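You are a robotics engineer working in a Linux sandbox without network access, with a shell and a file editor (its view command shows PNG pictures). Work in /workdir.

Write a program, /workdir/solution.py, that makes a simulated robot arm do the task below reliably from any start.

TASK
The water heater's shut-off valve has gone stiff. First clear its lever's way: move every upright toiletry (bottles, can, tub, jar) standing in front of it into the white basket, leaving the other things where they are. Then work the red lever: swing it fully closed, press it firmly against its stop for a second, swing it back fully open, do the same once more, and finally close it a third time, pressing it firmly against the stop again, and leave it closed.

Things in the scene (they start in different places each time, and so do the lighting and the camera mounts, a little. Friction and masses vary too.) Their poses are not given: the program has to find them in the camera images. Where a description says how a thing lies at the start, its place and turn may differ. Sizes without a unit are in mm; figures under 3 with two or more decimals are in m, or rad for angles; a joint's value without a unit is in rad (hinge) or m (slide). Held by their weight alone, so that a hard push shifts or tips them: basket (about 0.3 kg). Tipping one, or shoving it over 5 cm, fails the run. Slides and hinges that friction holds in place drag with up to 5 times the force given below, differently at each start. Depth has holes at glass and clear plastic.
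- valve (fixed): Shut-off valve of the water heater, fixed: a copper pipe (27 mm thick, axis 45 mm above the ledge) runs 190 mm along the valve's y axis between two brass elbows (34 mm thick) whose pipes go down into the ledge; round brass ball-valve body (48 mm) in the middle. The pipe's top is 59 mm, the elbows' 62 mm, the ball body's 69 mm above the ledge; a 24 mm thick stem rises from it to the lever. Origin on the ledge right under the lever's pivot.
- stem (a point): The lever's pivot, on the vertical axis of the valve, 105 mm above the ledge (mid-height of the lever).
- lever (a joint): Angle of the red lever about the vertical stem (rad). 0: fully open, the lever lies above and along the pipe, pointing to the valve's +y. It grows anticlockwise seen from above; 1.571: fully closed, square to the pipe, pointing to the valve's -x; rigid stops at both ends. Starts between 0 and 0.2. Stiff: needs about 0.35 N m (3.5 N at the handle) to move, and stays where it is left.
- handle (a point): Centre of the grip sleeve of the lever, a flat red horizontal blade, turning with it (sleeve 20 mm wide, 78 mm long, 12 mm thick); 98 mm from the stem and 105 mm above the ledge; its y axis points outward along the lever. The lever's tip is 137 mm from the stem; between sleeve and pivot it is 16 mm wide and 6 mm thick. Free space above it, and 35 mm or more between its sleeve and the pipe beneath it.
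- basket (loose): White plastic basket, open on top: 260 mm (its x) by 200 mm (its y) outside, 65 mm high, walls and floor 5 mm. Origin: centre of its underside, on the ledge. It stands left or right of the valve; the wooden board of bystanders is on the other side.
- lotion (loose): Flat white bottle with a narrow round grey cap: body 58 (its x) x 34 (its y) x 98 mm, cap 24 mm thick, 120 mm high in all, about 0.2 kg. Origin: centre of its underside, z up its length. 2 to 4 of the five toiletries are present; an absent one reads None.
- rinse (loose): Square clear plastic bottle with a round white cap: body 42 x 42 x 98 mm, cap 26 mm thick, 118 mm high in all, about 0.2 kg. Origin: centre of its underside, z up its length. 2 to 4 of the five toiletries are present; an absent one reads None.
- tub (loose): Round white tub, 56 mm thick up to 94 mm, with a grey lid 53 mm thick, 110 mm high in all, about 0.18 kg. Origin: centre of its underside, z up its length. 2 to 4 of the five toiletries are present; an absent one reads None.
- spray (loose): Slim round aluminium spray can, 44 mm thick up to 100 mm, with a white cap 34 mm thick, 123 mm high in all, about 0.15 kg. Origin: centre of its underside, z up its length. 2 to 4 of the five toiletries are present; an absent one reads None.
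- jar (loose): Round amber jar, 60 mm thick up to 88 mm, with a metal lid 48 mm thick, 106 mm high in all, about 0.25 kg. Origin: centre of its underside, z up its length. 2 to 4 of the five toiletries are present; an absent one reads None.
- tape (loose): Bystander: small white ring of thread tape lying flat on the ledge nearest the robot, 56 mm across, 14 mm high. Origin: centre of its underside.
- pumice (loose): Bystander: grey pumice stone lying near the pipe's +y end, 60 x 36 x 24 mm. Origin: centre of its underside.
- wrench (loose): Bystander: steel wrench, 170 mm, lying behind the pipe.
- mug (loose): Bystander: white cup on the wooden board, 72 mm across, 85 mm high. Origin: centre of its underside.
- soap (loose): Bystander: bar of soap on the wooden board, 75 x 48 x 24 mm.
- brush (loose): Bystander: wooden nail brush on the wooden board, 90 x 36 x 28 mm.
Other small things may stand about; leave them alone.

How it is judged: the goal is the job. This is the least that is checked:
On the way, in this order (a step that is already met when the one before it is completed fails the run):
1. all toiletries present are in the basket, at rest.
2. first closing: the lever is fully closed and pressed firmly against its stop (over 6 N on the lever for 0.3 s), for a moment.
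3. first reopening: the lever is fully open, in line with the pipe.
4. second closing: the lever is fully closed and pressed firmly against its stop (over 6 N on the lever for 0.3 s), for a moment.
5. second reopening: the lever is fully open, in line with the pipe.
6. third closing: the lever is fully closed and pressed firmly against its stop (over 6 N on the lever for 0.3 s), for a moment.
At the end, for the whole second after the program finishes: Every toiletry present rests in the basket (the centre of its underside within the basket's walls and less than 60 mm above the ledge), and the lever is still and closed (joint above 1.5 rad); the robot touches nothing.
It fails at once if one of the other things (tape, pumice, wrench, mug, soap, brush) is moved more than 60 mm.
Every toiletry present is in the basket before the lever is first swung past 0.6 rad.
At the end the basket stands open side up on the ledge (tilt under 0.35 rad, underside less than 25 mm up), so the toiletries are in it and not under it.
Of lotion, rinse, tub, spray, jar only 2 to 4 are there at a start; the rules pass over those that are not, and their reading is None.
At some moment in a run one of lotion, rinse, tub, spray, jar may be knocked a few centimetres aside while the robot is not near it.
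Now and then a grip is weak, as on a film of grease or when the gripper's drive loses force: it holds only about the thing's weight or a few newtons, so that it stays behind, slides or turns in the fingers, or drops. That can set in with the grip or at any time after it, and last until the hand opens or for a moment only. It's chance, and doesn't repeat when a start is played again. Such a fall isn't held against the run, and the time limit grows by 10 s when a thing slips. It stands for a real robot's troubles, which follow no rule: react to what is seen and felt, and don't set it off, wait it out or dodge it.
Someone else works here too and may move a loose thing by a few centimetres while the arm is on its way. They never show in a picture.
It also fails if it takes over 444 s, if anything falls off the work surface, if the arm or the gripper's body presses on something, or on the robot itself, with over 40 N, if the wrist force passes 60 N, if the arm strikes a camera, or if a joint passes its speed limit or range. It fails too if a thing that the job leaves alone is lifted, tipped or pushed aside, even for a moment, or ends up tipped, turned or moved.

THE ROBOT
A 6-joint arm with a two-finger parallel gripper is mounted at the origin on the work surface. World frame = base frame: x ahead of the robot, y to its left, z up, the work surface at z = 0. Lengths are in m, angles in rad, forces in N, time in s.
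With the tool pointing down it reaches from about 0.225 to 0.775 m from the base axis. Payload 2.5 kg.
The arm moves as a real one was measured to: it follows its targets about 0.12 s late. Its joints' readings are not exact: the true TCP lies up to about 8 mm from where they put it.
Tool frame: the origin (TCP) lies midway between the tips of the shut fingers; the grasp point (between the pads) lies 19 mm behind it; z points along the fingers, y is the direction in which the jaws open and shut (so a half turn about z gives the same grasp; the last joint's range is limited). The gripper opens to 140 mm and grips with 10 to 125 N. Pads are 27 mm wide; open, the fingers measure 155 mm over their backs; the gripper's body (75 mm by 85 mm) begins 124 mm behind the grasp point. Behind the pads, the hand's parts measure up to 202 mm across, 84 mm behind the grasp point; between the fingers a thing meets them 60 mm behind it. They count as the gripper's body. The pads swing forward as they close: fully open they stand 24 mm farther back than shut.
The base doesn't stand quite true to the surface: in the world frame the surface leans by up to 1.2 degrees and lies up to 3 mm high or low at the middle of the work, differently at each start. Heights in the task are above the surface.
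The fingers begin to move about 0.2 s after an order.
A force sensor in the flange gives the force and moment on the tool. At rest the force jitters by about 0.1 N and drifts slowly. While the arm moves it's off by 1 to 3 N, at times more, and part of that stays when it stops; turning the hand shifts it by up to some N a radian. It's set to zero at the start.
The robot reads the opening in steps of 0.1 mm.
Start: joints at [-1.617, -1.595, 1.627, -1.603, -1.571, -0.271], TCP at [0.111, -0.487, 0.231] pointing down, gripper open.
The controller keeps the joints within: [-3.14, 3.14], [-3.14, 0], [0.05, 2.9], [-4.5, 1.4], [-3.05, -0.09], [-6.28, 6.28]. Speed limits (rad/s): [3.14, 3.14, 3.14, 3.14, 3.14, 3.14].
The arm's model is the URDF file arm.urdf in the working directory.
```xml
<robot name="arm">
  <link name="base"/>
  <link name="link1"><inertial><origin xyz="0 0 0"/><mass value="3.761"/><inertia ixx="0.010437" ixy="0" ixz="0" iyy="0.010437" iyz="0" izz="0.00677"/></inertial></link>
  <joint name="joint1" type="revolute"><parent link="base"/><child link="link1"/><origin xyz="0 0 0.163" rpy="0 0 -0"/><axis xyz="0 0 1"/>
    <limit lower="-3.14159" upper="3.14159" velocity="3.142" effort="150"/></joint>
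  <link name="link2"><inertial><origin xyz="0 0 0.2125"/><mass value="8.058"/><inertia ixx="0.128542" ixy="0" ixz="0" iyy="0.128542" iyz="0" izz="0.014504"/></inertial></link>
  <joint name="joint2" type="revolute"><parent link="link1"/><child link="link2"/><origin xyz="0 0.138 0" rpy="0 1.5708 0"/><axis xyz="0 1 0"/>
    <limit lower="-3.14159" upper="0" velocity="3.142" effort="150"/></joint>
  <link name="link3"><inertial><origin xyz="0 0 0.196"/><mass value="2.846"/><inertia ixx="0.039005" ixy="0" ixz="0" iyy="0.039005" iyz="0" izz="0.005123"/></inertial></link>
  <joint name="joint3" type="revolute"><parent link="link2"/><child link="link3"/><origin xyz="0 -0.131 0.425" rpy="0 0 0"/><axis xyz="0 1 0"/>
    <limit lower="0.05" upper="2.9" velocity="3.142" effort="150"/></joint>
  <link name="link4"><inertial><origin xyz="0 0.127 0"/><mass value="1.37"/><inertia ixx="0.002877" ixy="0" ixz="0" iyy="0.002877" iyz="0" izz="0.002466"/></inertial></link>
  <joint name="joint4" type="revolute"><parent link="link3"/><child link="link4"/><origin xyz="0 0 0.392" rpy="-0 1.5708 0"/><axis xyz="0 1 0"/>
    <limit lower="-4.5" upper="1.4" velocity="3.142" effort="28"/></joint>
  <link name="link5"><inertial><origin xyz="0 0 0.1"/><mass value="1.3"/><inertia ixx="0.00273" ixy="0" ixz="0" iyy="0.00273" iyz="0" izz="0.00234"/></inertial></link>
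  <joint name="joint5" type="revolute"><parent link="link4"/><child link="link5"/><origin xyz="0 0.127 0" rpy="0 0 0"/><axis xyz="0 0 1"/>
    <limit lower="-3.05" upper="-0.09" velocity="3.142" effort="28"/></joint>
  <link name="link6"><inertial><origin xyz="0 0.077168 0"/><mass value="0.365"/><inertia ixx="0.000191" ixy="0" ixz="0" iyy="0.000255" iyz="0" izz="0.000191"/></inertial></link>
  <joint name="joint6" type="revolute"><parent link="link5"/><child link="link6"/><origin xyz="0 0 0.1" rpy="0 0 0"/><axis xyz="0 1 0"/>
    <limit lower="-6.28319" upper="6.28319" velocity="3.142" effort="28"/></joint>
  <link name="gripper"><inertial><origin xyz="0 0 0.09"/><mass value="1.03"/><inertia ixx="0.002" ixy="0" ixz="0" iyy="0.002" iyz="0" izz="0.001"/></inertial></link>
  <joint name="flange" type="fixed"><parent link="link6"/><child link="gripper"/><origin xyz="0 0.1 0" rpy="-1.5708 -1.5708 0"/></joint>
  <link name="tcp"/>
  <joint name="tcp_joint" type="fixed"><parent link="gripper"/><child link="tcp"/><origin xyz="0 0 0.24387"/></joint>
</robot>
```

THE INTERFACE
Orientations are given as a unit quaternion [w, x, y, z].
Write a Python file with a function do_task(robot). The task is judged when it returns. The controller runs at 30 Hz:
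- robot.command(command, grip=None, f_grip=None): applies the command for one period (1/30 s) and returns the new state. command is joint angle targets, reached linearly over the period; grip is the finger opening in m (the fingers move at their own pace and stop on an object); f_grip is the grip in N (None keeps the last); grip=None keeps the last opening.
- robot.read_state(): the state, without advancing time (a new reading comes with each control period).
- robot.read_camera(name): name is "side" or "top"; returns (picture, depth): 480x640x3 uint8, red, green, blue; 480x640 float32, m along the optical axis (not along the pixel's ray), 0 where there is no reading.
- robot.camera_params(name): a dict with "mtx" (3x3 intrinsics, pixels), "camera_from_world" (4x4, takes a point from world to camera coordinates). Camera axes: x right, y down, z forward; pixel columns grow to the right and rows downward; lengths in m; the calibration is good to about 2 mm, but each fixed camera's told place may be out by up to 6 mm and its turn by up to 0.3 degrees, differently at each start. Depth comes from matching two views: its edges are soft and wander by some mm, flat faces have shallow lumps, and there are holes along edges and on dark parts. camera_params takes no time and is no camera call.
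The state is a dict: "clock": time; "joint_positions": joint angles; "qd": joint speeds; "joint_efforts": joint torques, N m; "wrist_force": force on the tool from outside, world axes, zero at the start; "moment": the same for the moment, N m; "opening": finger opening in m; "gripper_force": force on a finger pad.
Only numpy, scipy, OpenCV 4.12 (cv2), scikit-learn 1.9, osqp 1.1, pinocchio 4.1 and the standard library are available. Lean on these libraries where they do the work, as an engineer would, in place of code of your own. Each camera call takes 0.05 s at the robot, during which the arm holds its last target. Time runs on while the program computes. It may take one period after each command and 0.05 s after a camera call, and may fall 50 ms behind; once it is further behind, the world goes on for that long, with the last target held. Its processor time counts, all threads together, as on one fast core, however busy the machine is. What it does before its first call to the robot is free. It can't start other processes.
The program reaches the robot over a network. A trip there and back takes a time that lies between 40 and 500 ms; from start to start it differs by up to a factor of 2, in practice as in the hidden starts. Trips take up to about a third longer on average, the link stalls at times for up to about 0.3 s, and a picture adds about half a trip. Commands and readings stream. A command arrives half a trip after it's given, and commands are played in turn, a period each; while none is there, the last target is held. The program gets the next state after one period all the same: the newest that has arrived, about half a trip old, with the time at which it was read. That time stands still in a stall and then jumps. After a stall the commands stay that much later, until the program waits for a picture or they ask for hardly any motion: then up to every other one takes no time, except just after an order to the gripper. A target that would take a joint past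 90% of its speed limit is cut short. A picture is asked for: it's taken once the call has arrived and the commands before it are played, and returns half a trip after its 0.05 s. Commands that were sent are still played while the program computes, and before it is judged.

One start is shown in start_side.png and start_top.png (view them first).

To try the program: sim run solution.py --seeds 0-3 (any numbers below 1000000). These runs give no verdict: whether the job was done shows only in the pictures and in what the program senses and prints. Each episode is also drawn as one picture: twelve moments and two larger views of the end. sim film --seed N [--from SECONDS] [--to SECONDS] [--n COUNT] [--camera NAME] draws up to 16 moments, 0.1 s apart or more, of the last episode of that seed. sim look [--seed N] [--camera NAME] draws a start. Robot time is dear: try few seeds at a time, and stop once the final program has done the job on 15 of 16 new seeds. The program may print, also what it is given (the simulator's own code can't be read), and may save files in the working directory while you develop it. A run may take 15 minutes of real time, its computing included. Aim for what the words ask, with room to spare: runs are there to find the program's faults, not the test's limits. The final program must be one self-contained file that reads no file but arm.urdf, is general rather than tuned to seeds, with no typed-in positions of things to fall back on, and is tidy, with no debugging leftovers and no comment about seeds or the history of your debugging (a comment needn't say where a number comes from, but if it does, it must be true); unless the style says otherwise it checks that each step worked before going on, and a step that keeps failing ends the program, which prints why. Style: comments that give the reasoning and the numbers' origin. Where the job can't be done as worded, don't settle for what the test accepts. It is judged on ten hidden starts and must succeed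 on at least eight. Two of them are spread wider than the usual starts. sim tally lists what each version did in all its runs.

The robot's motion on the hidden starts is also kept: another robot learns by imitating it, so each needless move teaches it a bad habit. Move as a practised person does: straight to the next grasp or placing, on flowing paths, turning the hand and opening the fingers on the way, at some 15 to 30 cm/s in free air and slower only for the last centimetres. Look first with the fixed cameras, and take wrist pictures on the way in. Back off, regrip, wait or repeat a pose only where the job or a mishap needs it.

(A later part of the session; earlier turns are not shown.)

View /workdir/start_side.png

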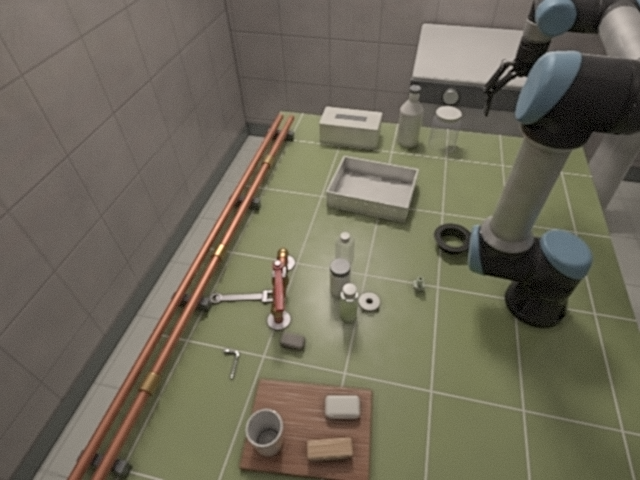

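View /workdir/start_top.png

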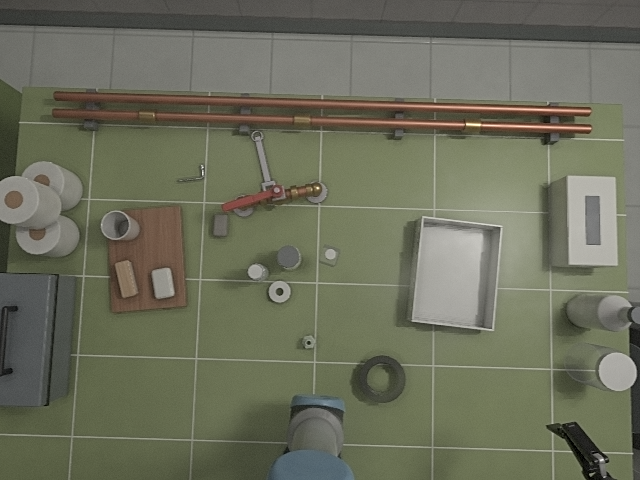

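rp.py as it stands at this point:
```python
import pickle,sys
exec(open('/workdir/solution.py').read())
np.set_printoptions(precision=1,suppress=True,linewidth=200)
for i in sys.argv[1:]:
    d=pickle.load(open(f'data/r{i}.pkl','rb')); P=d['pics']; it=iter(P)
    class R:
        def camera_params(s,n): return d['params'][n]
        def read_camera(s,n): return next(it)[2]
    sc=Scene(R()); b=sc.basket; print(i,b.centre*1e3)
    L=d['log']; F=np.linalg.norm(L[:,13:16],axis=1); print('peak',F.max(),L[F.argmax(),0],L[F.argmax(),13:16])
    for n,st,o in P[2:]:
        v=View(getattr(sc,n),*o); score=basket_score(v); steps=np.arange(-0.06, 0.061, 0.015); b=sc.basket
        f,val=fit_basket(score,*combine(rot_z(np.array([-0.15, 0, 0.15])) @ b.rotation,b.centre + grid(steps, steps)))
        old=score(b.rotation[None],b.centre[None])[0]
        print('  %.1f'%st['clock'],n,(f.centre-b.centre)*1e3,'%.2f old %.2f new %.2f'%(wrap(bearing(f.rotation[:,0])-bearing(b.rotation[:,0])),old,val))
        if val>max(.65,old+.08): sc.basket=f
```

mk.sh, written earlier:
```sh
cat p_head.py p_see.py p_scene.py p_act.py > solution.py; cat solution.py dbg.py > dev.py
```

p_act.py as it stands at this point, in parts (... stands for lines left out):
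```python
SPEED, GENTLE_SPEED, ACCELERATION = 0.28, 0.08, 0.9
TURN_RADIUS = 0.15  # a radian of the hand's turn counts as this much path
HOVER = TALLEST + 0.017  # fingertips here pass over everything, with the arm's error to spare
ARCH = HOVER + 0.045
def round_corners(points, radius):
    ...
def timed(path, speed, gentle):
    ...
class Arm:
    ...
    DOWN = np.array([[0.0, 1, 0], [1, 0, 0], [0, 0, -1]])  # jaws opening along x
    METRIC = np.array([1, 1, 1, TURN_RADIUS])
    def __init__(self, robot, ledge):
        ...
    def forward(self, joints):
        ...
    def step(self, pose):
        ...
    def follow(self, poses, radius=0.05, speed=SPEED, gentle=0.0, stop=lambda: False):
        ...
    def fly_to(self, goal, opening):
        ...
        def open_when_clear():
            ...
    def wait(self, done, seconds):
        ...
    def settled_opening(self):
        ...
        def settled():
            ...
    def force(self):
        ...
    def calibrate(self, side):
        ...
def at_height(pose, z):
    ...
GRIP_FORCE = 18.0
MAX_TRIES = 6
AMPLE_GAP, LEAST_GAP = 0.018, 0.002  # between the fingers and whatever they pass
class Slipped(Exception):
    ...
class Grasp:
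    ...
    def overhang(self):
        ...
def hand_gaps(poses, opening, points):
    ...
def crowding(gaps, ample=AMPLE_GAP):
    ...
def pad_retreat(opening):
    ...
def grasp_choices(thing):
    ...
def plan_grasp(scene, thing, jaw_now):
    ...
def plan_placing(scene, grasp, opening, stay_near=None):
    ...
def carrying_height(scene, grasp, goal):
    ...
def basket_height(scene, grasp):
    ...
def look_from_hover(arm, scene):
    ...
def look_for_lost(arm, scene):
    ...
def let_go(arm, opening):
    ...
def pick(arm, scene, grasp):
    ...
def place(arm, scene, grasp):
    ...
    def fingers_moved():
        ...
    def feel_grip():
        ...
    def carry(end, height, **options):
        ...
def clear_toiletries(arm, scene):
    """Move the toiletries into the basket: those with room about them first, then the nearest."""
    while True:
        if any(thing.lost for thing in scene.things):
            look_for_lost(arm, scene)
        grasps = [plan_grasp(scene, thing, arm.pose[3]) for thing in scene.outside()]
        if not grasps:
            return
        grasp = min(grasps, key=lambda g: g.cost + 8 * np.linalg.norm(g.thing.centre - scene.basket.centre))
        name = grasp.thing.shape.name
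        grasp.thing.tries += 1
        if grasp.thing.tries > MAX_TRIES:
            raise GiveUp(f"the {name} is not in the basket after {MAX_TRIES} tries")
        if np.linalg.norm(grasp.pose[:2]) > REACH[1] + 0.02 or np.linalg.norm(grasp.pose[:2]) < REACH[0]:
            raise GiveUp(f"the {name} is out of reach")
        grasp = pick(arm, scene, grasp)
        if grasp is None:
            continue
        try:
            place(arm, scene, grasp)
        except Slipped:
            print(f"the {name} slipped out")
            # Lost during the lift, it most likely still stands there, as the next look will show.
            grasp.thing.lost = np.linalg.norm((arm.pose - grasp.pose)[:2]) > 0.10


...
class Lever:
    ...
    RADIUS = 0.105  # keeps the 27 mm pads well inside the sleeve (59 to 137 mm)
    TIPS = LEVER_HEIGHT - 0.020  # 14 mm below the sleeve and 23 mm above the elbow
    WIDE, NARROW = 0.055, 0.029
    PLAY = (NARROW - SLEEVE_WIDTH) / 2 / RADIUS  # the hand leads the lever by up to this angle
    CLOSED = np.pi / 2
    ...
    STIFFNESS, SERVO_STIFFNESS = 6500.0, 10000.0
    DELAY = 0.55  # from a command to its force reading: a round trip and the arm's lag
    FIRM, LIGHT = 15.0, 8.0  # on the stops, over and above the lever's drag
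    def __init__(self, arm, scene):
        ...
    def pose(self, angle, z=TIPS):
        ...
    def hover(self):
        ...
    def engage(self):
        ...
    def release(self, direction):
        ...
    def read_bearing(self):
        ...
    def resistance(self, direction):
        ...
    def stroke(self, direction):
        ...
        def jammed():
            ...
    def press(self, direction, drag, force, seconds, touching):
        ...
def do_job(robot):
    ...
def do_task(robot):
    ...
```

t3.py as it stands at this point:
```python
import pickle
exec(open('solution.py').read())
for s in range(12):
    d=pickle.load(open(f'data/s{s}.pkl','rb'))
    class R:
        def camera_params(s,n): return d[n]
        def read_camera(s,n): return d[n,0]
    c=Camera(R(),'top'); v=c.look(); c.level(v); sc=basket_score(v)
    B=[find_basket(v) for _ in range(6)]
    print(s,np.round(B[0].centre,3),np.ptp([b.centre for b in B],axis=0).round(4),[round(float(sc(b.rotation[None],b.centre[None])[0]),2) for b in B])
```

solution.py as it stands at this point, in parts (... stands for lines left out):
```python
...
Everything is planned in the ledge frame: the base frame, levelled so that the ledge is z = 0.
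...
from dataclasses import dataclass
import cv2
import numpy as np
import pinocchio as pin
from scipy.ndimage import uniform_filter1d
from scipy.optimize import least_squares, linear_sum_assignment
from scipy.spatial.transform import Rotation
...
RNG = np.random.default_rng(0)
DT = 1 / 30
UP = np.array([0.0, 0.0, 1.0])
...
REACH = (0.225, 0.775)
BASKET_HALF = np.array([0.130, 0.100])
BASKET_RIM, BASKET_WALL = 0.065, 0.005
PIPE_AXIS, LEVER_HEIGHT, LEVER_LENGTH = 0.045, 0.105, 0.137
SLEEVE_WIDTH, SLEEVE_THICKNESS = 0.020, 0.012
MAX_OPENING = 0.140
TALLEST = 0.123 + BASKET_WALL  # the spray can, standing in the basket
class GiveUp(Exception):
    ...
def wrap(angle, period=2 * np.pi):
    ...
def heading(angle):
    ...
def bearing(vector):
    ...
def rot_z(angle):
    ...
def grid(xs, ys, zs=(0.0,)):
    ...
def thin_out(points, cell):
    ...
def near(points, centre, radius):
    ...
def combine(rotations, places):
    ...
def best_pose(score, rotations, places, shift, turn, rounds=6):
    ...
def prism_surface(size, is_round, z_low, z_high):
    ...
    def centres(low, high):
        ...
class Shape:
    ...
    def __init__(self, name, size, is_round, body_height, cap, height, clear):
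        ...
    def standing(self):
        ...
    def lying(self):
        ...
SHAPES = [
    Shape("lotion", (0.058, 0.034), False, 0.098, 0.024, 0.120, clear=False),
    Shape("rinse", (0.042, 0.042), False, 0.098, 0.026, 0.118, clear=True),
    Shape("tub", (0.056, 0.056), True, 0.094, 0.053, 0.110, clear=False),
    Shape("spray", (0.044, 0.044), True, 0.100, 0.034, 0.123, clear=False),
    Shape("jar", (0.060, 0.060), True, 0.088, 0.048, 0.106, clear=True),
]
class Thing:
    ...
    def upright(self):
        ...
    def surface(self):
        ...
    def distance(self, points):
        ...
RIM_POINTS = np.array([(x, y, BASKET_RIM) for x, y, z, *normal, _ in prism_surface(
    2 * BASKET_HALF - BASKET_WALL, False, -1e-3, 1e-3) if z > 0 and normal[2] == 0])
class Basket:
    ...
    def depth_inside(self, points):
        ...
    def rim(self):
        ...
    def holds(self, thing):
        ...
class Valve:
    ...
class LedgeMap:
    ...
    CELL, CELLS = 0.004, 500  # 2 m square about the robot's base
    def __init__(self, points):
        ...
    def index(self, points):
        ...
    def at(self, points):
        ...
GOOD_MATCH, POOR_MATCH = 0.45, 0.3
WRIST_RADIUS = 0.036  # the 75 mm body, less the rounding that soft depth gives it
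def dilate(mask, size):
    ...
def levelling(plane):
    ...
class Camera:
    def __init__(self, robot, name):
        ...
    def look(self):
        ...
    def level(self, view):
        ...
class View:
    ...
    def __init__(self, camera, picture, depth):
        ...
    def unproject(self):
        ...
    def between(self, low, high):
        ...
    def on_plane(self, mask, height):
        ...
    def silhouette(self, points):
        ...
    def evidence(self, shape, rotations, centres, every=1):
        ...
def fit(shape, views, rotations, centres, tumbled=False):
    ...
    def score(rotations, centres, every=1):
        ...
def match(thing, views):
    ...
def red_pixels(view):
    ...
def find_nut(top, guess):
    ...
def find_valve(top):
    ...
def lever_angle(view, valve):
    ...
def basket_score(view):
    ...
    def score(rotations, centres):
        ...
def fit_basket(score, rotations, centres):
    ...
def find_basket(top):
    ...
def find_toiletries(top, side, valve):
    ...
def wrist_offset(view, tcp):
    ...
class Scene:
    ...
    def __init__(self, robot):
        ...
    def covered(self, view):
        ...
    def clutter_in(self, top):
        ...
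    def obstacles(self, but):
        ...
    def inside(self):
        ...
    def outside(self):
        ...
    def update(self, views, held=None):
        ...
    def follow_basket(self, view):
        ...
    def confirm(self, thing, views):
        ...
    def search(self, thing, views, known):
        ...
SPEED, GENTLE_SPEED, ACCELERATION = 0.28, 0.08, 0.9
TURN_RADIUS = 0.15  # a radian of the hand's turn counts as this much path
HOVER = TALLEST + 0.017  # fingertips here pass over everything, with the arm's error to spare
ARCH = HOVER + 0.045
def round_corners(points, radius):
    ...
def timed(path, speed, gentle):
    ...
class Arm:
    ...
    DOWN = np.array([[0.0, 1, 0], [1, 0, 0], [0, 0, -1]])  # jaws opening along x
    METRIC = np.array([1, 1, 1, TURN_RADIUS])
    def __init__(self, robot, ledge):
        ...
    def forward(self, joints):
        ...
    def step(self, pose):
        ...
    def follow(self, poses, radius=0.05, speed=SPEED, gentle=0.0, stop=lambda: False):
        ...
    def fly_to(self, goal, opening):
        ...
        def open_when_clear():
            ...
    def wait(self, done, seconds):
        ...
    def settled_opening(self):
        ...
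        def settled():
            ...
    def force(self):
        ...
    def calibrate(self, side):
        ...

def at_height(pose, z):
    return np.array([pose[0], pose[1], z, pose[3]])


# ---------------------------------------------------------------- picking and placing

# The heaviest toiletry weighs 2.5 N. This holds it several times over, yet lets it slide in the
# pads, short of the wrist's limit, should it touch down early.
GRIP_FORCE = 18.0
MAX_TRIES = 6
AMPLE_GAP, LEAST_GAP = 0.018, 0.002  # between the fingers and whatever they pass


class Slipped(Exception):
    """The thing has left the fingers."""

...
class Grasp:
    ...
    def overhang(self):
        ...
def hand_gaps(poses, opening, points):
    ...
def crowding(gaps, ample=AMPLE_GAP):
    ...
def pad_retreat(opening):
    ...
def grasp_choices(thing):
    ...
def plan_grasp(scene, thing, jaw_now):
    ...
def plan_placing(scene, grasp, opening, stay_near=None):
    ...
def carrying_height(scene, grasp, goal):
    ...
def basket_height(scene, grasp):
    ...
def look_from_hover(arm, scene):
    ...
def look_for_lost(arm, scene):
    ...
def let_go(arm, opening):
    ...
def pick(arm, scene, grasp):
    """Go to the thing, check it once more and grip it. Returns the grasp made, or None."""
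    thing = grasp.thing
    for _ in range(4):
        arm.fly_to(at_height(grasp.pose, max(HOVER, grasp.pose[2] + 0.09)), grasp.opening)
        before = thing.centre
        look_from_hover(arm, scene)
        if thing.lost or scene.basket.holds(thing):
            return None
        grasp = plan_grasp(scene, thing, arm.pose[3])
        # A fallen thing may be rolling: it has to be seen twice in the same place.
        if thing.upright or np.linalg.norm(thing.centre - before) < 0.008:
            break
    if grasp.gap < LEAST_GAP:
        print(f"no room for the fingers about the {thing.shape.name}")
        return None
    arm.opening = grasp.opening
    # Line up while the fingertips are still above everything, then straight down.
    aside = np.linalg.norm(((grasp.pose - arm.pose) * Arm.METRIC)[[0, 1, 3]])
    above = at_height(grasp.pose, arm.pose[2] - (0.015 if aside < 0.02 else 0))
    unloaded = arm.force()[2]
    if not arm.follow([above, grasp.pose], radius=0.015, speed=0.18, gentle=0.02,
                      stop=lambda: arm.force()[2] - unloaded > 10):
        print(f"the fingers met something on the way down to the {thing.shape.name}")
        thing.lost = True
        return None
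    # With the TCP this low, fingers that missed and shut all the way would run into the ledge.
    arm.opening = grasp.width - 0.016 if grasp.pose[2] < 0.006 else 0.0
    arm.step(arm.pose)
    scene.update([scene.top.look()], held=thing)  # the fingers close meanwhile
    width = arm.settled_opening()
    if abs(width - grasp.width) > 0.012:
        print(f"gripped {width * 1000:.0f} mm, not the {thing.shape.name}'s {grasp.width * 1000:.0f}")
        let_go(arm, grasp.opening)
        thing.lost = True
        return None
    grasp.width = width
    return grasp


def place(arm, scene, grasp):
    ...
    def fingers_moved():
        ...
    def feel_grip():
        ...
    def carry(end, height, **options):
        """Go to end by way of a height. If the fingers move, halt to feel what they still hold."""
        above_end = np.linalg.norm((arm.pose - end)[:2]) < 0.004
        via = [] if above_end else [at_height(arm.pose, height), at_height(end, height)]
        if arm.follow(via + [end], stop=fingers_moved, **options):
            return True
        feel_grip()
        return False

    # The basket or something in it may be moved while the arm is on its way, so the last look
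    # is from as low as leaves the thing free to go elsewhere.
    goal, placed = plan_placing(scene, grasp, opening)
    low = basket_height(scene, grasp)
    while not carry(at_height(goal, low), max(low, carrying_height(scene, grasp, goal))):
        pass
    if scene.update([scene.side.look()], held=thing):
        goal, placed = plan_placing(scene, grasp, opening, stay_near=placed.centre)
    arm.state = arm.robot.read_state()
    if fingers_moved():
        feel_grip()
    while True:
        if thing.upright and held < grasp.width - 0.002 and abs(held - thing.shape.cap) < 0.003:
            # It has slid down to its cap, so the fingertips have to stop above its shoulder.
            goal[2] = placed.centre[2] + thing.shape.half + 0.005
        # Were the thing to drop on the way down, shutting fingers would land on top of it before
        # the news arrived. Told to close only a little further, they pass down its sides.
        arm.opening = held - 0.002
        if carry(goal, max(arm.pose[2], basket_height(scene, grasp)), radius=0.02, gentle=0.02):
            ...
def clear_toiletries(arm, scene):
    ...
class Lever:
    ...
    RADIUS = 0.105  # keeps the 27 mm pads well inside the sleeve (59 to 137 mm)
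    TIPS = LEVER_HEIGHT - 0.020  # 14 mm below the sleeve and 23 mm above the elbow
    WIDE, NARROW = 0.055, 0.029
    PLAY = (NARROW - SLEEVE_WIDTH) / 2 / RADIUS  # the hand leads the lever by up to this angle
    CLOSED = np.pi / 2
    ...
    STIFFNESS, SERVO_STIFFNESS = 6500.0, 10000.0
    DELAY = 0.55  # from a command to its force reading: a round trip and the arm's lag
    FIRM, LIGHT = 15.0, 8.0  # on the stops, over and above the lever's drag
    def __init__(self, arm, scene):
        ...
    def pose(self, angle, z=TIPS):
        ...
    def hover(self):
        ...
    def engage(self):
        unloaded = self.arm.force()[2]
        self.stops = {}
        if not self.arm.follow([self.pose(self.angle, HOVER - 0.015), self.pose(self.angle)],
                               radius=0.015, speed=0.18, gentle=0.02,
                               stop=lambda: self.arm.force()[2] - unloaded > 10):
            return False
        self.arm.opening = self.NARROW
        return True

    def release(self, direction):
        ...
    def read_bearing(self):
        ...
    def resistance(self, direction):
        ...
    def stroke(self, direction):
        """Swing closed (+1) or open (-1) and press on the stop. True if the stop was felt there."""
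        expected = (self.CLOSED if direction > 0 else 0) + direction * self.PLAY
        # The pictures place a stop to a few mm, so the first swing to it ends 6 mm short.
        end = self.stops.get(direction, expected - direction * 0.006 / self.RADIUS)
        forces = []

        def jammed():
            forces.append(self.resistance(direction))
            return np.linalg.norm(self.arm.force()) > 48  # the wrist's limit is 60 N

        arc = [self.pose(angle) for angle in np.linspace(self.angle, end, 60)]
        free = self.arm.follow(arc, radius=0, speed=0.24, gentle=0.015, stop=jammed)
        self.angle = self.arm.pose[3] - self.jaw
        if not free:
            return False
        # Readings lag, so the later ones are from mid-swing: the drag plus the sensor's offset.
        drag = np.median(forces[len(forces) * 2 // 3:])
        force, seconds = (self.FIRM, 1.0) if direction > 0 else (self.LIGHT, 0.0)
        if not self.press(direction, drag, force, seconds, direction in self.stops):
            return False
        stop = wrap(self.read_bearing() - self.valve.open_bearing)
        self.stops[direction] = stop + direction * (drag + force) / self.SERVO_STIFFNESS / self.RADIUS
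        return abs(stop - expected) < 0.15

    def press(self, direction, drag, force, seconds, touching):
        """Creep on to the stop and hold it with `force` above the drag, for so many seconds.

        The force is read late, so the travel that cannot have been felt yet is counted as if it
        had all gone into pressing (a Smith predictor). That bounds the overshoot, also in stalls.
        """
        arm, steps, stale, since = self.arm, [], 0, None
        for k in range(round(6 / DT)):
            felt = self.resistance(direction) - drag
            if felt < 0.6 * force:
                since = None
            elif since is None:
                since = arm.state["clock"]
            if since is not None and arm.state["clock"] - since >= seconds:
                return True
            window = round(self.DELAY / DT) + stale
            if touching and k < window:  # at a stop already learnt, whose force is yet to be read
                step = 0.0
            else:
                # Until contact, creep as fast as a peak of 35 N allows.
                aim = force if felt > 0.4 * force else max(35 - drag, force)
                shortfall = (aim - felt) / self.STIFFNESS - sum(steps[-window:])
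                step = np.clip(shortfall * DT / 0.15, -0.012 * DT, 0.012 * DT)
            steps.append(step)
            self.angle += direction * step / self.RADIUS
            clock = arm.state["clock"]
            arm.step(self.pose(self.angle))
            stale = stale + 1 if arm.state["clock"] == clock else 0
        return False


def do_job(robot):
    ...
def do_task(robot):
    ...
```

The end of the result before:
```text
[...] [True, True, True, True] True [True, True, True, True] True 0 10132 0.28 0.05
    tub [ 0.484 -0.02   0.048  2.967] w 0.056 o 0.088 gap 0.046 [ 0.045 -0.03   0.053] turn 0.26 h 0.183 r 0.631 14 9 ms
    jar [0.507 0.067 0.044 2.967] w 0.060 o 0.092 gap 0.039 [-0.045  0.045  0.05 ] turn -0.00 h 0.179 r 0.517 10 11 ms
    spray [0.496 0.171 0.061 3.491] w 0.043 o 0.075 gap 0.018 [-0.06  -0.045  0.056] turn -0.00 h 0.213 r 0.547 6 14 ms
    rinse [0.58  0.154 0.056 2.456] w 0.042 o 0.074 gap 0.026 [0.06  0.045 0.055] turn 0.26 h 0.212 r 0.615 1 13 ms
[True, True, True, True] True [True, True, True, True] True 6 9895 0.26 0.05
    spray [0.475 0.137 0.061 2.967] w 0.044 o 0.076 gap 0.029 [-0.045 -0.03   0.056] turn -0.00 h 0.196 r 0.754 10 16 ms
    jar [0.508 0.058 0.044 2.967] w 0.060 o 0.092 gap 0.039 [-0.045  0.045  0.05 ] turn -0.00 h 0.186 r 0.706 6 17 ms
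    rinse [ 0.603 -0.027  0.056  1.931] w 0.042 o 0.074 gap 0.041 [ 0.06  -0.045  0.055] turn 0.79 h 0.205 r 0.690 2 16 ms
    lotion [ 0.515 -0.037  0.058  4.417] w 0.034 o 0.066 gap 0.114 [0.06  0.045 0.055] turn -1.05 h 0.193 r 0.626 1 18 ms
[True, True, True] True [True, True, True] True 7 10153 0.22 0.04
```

```bash
cd /workdir; python - <<'E'
s=open('p_act.py').read()
s=s.replace('''        grasp = min(grasps, key=lambda g: g.cost + 8 * np.linalg.norm(g.thing.centre - scene.basket.centre))
''','''        grasp = min(grasps, key=lambda g: g.cost + 3 * g.thing.upright
                    + 8 * np.linalg.norm(g.thing.centre - scene.basket.centre))
''').replace('''    """Move the toiletries into the basket: those with room about them first, then the nearest."""''','''    """Move the toiletries into the basket: fallen ones first, as they need most of its floor,
    then those that are easy to grasp and nearest to it."""''')
open('p_act.py','w').write(s)
E
sh mk.sh; sed 's/^DROPS={}/DROPS={1:0.75,3:1.15,5:0.9}/' dev.py > drop.py; sim run drop.py --seeds 5,10 | grep -v -e wrist_off -e press -e lever_angle;  sed 's/^DROPS={}/DROPS={1:1.5,2:2.55,3:2.7}/' dev.py > drop.py; sim run drop.py --seeds 1,4 | grep -v -e wrist_off -e press -e lever_angle; sim tally | tail -3
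```

```text
seed 5: ran (60.78 s, 0.5 s of it while the program computed)
  peaks (forces smoothed over 0.04 s; joint_speed as a share of its limit): {'wrist_N': 38.28, 'joint_speed': 0.51}; upsets: ['rinse knocked at 57.9 s']
  printed:
    found: rinse, lotion
    6.6 pick ('lotion', ([437, -21, 58], 'w', 35, 'gap', 58, 'F', 16.9)) (202ms)
    6.6 plan_placing ([-60, 30, 55], -0.0) (11ms)
    7.3 FORCED DROP
    the lotion slipped out
    11.1 search ('lotion', ['top', 'side'], [506, 54, 41], [0.93, 0.06, 0.37], '0.74 0.94', np.False_) (77ms)
    15.4 pick ('lotion', ([505, 54, 28], 'w', 34, 'gap', 34, 'F', 20.0)) (165ms)
    15.4 plan_placing ([-45, 30, 51], -0.0) (13ms)
    23.8 search ('lotion', ['side'], [396, 419, 31], [0.99, 0.11, -0.04], '0.85 0.99', np.True_) (38ms)
    25.6 pick ('rinse', ([523, -100, 56], 'w', 41, 'gap', 50, 'F', 18.7)) (233ms)
    25.6 plan_placing ([60, 45, 55], 0.79) (15ms)
    26.6 FORCED DROP
    the rinse slipped out
    30.7 search ('rinse', ['top', 'side'], [443, 231, 20], [0.89, 0.46, 0.01], '0.89 0.90', np.False_) (59ms)
    34.8 pick ('rinse', ([419, 220, 9], 'w', 41, 'gap', 14, 'F', 18.5)) (170ms)
    34.8 plan_placing ([60, -15, 28], 0.52) (18ms)
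    59.2 search ('rinse', ['side'], [527, 325, 24], [-0.54, -0.84, -0.07], '0.90 0.99', np.True_) (35ms)
    done: toiletries in the basket, valve closed three times and left closed
    ID 69047
seed 10: ran (78.53 s, 1.05 s of it while the program computed)
  peaks (forces smoothed over 0.04 s; joint_speed as a share of its limit): {'wrist_N': 36.55, 'joint_speed': 0.58}; upsets: ['spray knocked at 16.8 s']
  printed:
    found: tub, jar, spray
    6.1 pick ('tub', ([510, -173, 48], 'w', 55, 'gap', 21, 'F', 18.6)) (189ms)
    6.1 plan_placing ([-45, -30, 53], -0.26) (9ms)
    6.7 FORCED DROP
    the tub slipped out
    10.5 search ('tub', ['top', 'side'], [390, -123, 26], [-1.0, -0.07, -0.0], '0.69 0.98', np.False_) (69ms)
    14.7 pick ('tub', ([390, -119, 12], 'w', 55, 'gap', 24, 'F', 18.1)) (190ms)
    14.7 plan_placing ([60, -15, 34], -0.0) (16ms)
    17.4 search ('spray', ['side'], [500, -72, 50], [0.0, 0.0, 1.0], '0.76 0.85', np.False_) (30ms)
    17.5 plan_placing ([60, -15, 34], -0.0) (13ms)
    23.4 pick ('spray', ([499, -73, 61], 'w', 43, 'gap', 33, 'F', 18.1)) (176ms)
    23.4 plan_placing ([-60, -45, 56], -1.05) (24ms)
    24.5 FORCED DROP
    the spray slipped out
    28.4 search ('spray', ['top', 'side'], [351, -150, 20], [-0.99, -0.12, -0.01], '0.78 0.99', np.False_) (90ms)
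    32.4 pick ('spray', ([349, -148, 9], 'w', 43, 'gap', 57, 'F', 17.7)) (181ms)
    32.4 plan_placing ([-60, 30, 28], 1.05) (14ms)
    39.5 search ('spray', ['side'], [358, -333, 26], [-0.38, -0.92, -0.06], '0.73 0.67', np.True_) (31ms)
    41.3 pick ('jar', ([454, 33, 44], 'w', 59, 'gap', 31, 'F', 18.6)) (224ms)
    41.3 plan_placing ([-45, -60, 50], 0.26) (20ms)
    42.0 FORCED DROP
    the jar slipped out
    45.7 search ('jar', ['top', 'side'], [345, -223, 31], [-0.99, 0.14, 0.04], '0.92 0.95', np.False_) (74ms)
    47.3 search ('spray', ['side'], [360, -321, 26], [-0.4, -0.92, -0.02], '0.68 0.71', np.True_) (41ms)
    49.2 search ('spray', ['top'], [361, -335, 24], [-0.46, -0.89, 0.01], '0.81 0.74', np.True_) (29ms)
    49.4 pick ('jar', ([338, -214, 5], 'w', 106, 'gap', 18, 'F', 19.9)) (245ms)
    49.4 plan_placing ([45, 45, 87], 0.26) (87ms)
    51.6 search ('spray', ['side'], [364, -325, 25], [-0.45, -0.89, -0.03], '0.63 0.71', np.True_) (26ms)
    51.6 plan_placing ([45, 30, 87], 0.26) (74ms)
    55.2 search ('tub', ['side'], [484, -419, 32], [-0.99, -0.16, 0.0], '0.81 0.90', np.True_) (41ms)
    55.2 search ('jar', ['side'], [456, -297, 30], [-1.0, -0.06, 0.02], '0.55 0.79', np.True_) (43ms)
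    55.3 search ('spray', ['side'], [341, -332, 26], [-0.32, -0.94, -0.07], '0.70 0.70', np.True_) (39ms)
    55.3 pick ('jar', None) (252ms)
    58.0 search ('spray', ['side'], [339, -341, 25], [-0.34, -0.94, -0.07], '0.71 0.68', np.True_) (44ms)
    77.0 search ('spray', ['side'], [344, -327, 25], [-0.38, -0.93, -0.04], '0.63 0.76', np.True_) (36ms)
    done: toiletries in the basket, valve closed three times and left closed
    ID 299742
seed 5 drawn, picture: /workdir/pics/film_29_5.png
seed 10 drawn, picture: /workdir/pics/film_29_10.png
2 run
seed 1: ran (58.85 s, 0.4 s of it while the program computed)
  peaks (forces smoothed over 0.04 s; joint_speed as a share of its limit): {'wrist_N': 28.11, 'joint_speed': 0.53}; upsets: ['rinse knocked at 41.4 s']
  printed:
    found: jar, rinse, lotion
    6.5 pick ('jar', ([582, 21, 44], 'w', 59, 'gap', 22, 'F', 18.8)) (250ms)
    6.5 plan_placing ([-30, -30, 50], -0.0) (11ms)
    7.9 FORCED DROP
    the jar slipped out
    11.6 basket moved top [-9  0  0]
    11.7 search ('jar', ['top', 'side'], [362, -273, 32], [-1.0, 0.02, -0.0], '0.92 1.00', np.True_) (80ms)
    16.2 pick ('lotion', ([452, 183, 58], 'w', 33, 'gap', 45, 'F', 18.5)) (177ms)
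    16.2 plan_placing ([60, -45, 55], -0.79) (13ms)
    the lotion slipped out
    20.3 pick ('lotion', ([451, 183, 58], 'w', 33, 'gap', 45, 'F', 18.4)) (162ms)
    20.3 plan_placing ([60, -45, 55], -0.79) (20ms)
    22.9 FORCED DROP
    the lotion slipped out
    27.3 search ('lotion', ['top', 'side'], [478, -307, 54], [0.0, 0.0, 1.0], '0.64 0.91', np.True_) (73ms)
    31.8 pick ('rinse', ([541, 196, 56], 'w', 42, 'gap', 18, 'F', 18.4)) (225ms)
    31.8 plan_placing ([60, 45, 55], -0.26) (20ms)
    57.3 search ('rinse', ['side'], [449, -181, 54], [0.0, 0.0, 1.0], '0.62 0.82', np.True_) (41ms)
    done: toiletries in the basket, valve closed three times and left closed
    ID 147087
seed 4: ran (49.78 s, 0.3 s of it while the program computed)
  peaks (forces smoothed over 0.04 s; joint_speed as a share of its limit): {'wrist_N': 46.71, 'joint_speed': 0.49}
  printed:
    found: lotion, spray, tub
    5.5 pick ('tub', ([480, -171, 48], 'w', 55, 'gap', 19, 'F', 18.4)) (214ms)
    5.5 plan_placing ([-45, 30, 53], -0.0) (20ms)
    6.9 FORCED DROP
    the tub slipped out
    11.1 search ('tub', ['top', 'side'], [572, -428, 52], [0.0, 0.0, 1.0], '0.69 0.92', np.True_) (78ms)
    15.2 pick ('lotion', ([579, -183, 58], 'w', 34, 'gap', 32, 'F', 18.9)) (188ms)
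    15.2 plan_placing ([60, 45, 55], 0.26) (11ms)
    18.0 FORCED DROP
    23.4 pick ('spray', ([503, 11, 61], 'w', 43, 'gap', 64, 'F', 18.1)) (195ms)
    23.4 plan_placing ([-60, -45, 56], 0.26) (24ms)
    26.4 FORCED DROP
    30.1 search ('spray', ['side'], [612, -329, 55], [0.0, 0.0, 1.0], '0.70 0.66', np.True_) (43ms)
    done: toiletries in the basket, valve closed three times and left closed
    ID 272447
seed 1 drawn, picture: /workdir/pics/film_31_1.png
seed 4 drawn, picture: /workdir/pics/film_31_4.png
2 run
version 9, drop.py: 2 runs, on seeds 5,10; peak wrist force 38 N, highest fall 119 mm, largest shift of a thing to be left alone 2 mm
version 10, drop.py: 2 runs, on seeds 1,4; peak wrist force 47 N, highest fall 92 mm, largest shift of a thing to be left alone 0 mm
The program as it stands hasn't run.
```

View /workdir/pics/film_29_10.png

```bash
cd /workdir; for i in 272447 69047 299742; do python rp.py $i | grep peak; done; python - <<'E'
import pickle,numpy as np
L=pickle.load(open('data/r272447.pkl','rb'))['log']; F=np.linalg.norm(L[:,13:16],axis=1); print(L[F>30,0])
E
```

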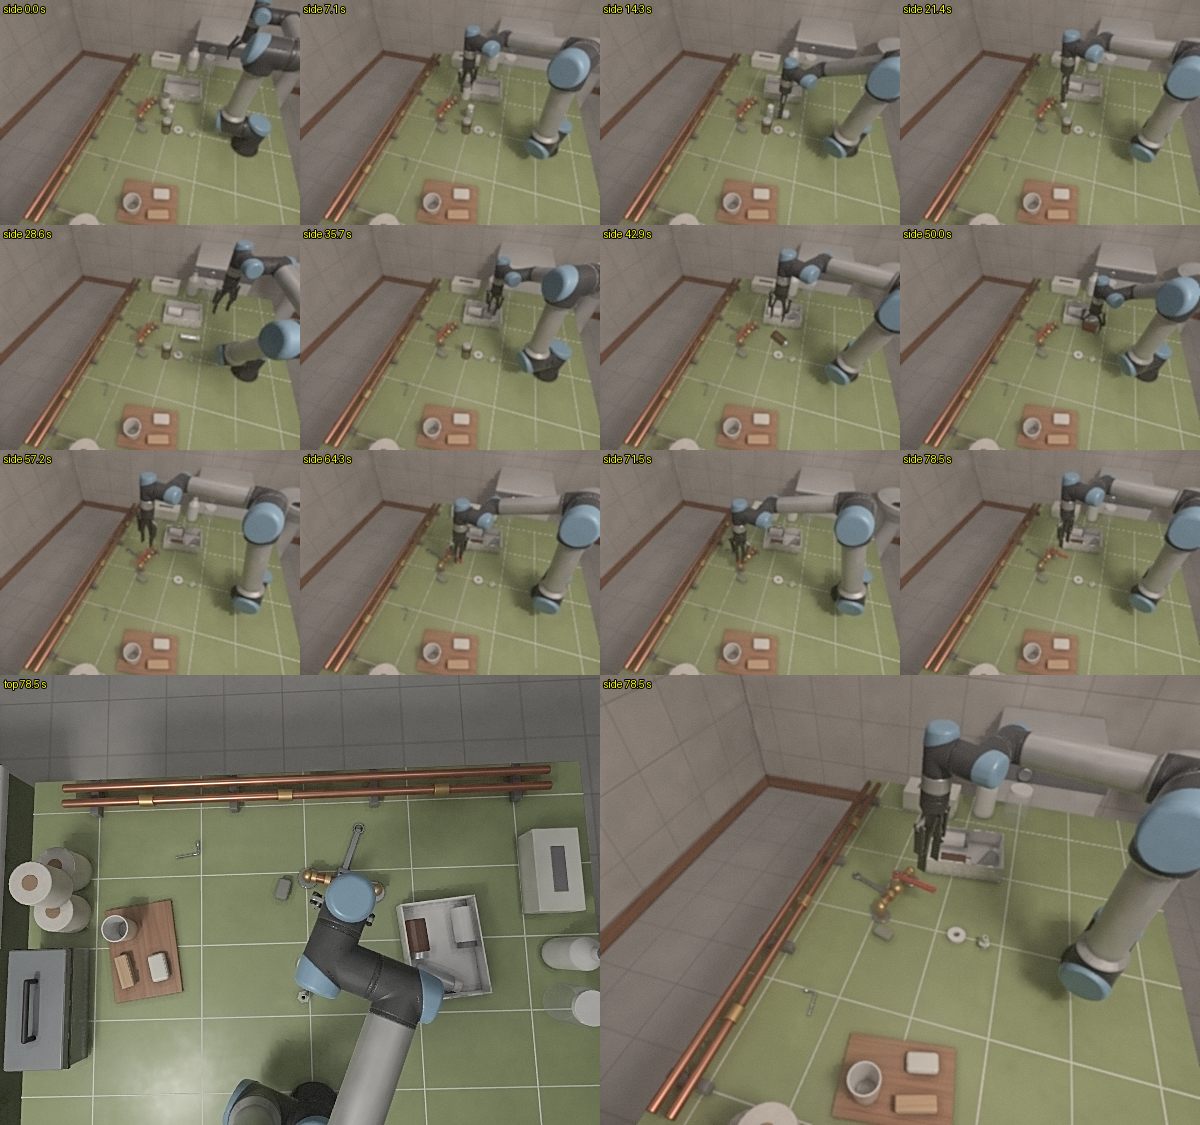

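```text
peak 37.624932248162914 37.9917 [-34.4  -6.1  14. ]
peak 39.61571016301424 49.1917 [-32.  -17.   15.9]
peak 36.9053408284811 66.5583 [-33.7  -3.2  14.8]
[37.8333 37.8667 37.9    37.9333 37.9667 37.9917 38.0333 38.0667 38.0917
 38.1333]
```

```bash
cd /workdir; python - <<'E'
s=open('p_act.py').read()
s=s.replace('''# The heaviest toiletry weighs 2.5 N. This holds it several times over, yet lets it slide in the
# pads, short of the wrist's limit, should it touch down early.
GRIP_FORCE = 18.0
''','''# The heaviest toiletry weighs about 2.5 N, which either grip holds several times over. The light
# one lets a thing that touches down early slide in the pads well short of the wrist's limit.
GRIP_FORCE, LIGHT_GRIP = 18.0, 10.0
''')
s=s.replace("        arm.opening = held - 0.002\n","        arm.opening, arm.grip_force = held - 0.002, LIGHT_GRIP\n")
s=s.replace("    arm.opening = grasp.opening\n","    arm.opening, arm.grip_force = grasp.opening, GRIP_FORCE\n")
s=s.replace("        self.arm.opening = self.NARROW\n","        self.arm.opening, self.arm.grip_force = self.NARROW, GRIP_FORCE\n")
s=s.replace('''# Until contact, creep as fast as a peak of 35 N allows.
                aim = force if felt > 0.4 * force else max(35 - drag, force)''','''# Until contact, creep as fast as a peak of 20 N above `force` allows.
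                aim = force if felt > 0.4 * force else force + max(20 - drag, 5)''').replace("a peak of 20 N above `force` allows","a total of `force` + 20 N allows")
s=s.replace("ends 6 mm short","ends 7 mm short").replace("direction * 0.006 / self.RADIUS","direction * 0.007 / self.RADIUS")
open('p_act.py','w').write(s)
E
sh mk.sh; cat > t6.py <<'E'
import pickle
exec(open('/workdir/solution.py').read())
for s in range(12):
    d=pickle.load(open(f'data/s{s}.pkl','rb'))
    class R:
        def camera_params(s,n): return d[n]
        def read_camera(s,n): return d[n,0]
    c=Camera(R(),'top'); v=c.look(); c.level(v); b=find_valve(v); P=v.picture.copy(); o=[]
    for g in ((.5,.5,.5),(1.6,1.6,1.6),(1.12,1,.85),(.88,1,1.15),(1,1.1,1),(1,.9,1),(1.2,1,.75)):
        v.picture=np.clip(P*np.array(g),0,255).astype('u1')
        try: a=find_valve(v); o.append('%.0fmm/%+.2f'%(np.linalg.norm(a.pivot-b.pivot)*1e3,a.open_bearing-b.open_bearing))
        except GiveUp as e: o.append('FAIL')
    print(s,o, P[v.between(-.003,.003)].mean(0).round())
E
python t6.py; awk 'length>104{print FILENAME": "FNR": "length}' solution.py; wc solution.py
```

```text
0 ['0mm/+0.00', '0mm/+0.01', '0mm/+0.01', '1mm/+0.00', '1mm/+0.01', '0mm/+0.01', '1mm/+0.01'] [113. 119.  94.]
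1 ['0mm/+0.00', '1mm/+0.01', '0mm/+0.01', '1mm/-0.00', '1mm/-0.00', '0mm/+0.02', '1mm/+0.02'] [118. 125.  96.]
2 ['0mm/-0.00', '0mm/+0.00', '0mm/+0.03', '1mm/-0.01', '1mm/-0.00', '0mm/+0.02', '1mm/+0.03'] [110. 116.  89.]
3 ['0mm/+0.00', '0mm/-0.01', '0mm/+0.00', '2mm/-0.06', '3mm/-0.07', '0mm/-0.00', '22mm/-0.20'] [107. 114.  88.]
4 ['0mm/+0.00', '0mm/+0.01', '1mm/+0.02', '2mm/-0.03', '1mm/-0.02', '1mm/+0.02', '1mm/+0.02'] [119. 126.  97.]
5 ['0mm/+0.00', '0mm/-0.00', '0mm/-0.01', '1mm/-0.01', '1mm/-0.01', '0mm/-0.00', '1mm/-0.01'] [113. 119.  92.]
6 ['0mm/+0.00', '1mm/+0.03', '1mm/+0.05', '1mm/-0.01', '11mm/-0.09', '1mm/+0.05', '26mm/-0.09'] [119. 125.  95.]
7 ['0mm/+0.00', '0mm/-0.01', '0mm/-0.01', '2mm/-0.03', '8mm/-0.06', '0mm/-0.01', '24mm/-0.17'] [106. 112.  86.]
8 ['0mm/+0.00', '0mm/+0.00', '0mm/+0.02', '1mm/-0.01', '4mm/-0.02', '0mm/+0.01', '0mm/+0.03'] [118. 124.  96.]
9 ['0mm/+0.00', '0mm/+0.00', '0mm/-0.01', '1mm/-0.03', '1mm/-0.01', '0mm/+0.00', '0mm/-0.01'] [111. 118.  91.]
10 ['0mm/+0.01', '0mm/+0.01', '1mm/+0.03', '2mm/-0.01', '15mm/-0.13', '1mm/+0.03', '27mm/-0.19'] [117. 123.  95.]
11 ['0mm/+0.00', '0mm/+0.01', '0mm/+0.01', '1mm/-0.01', '1mm/-0.01', '0mm/+0.01', '1mm/+0.02'] [121. 127.  98.]
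solution.py: 887: 106
solution.py: 1044: 105
 1208  7372 58663 solution.py
```

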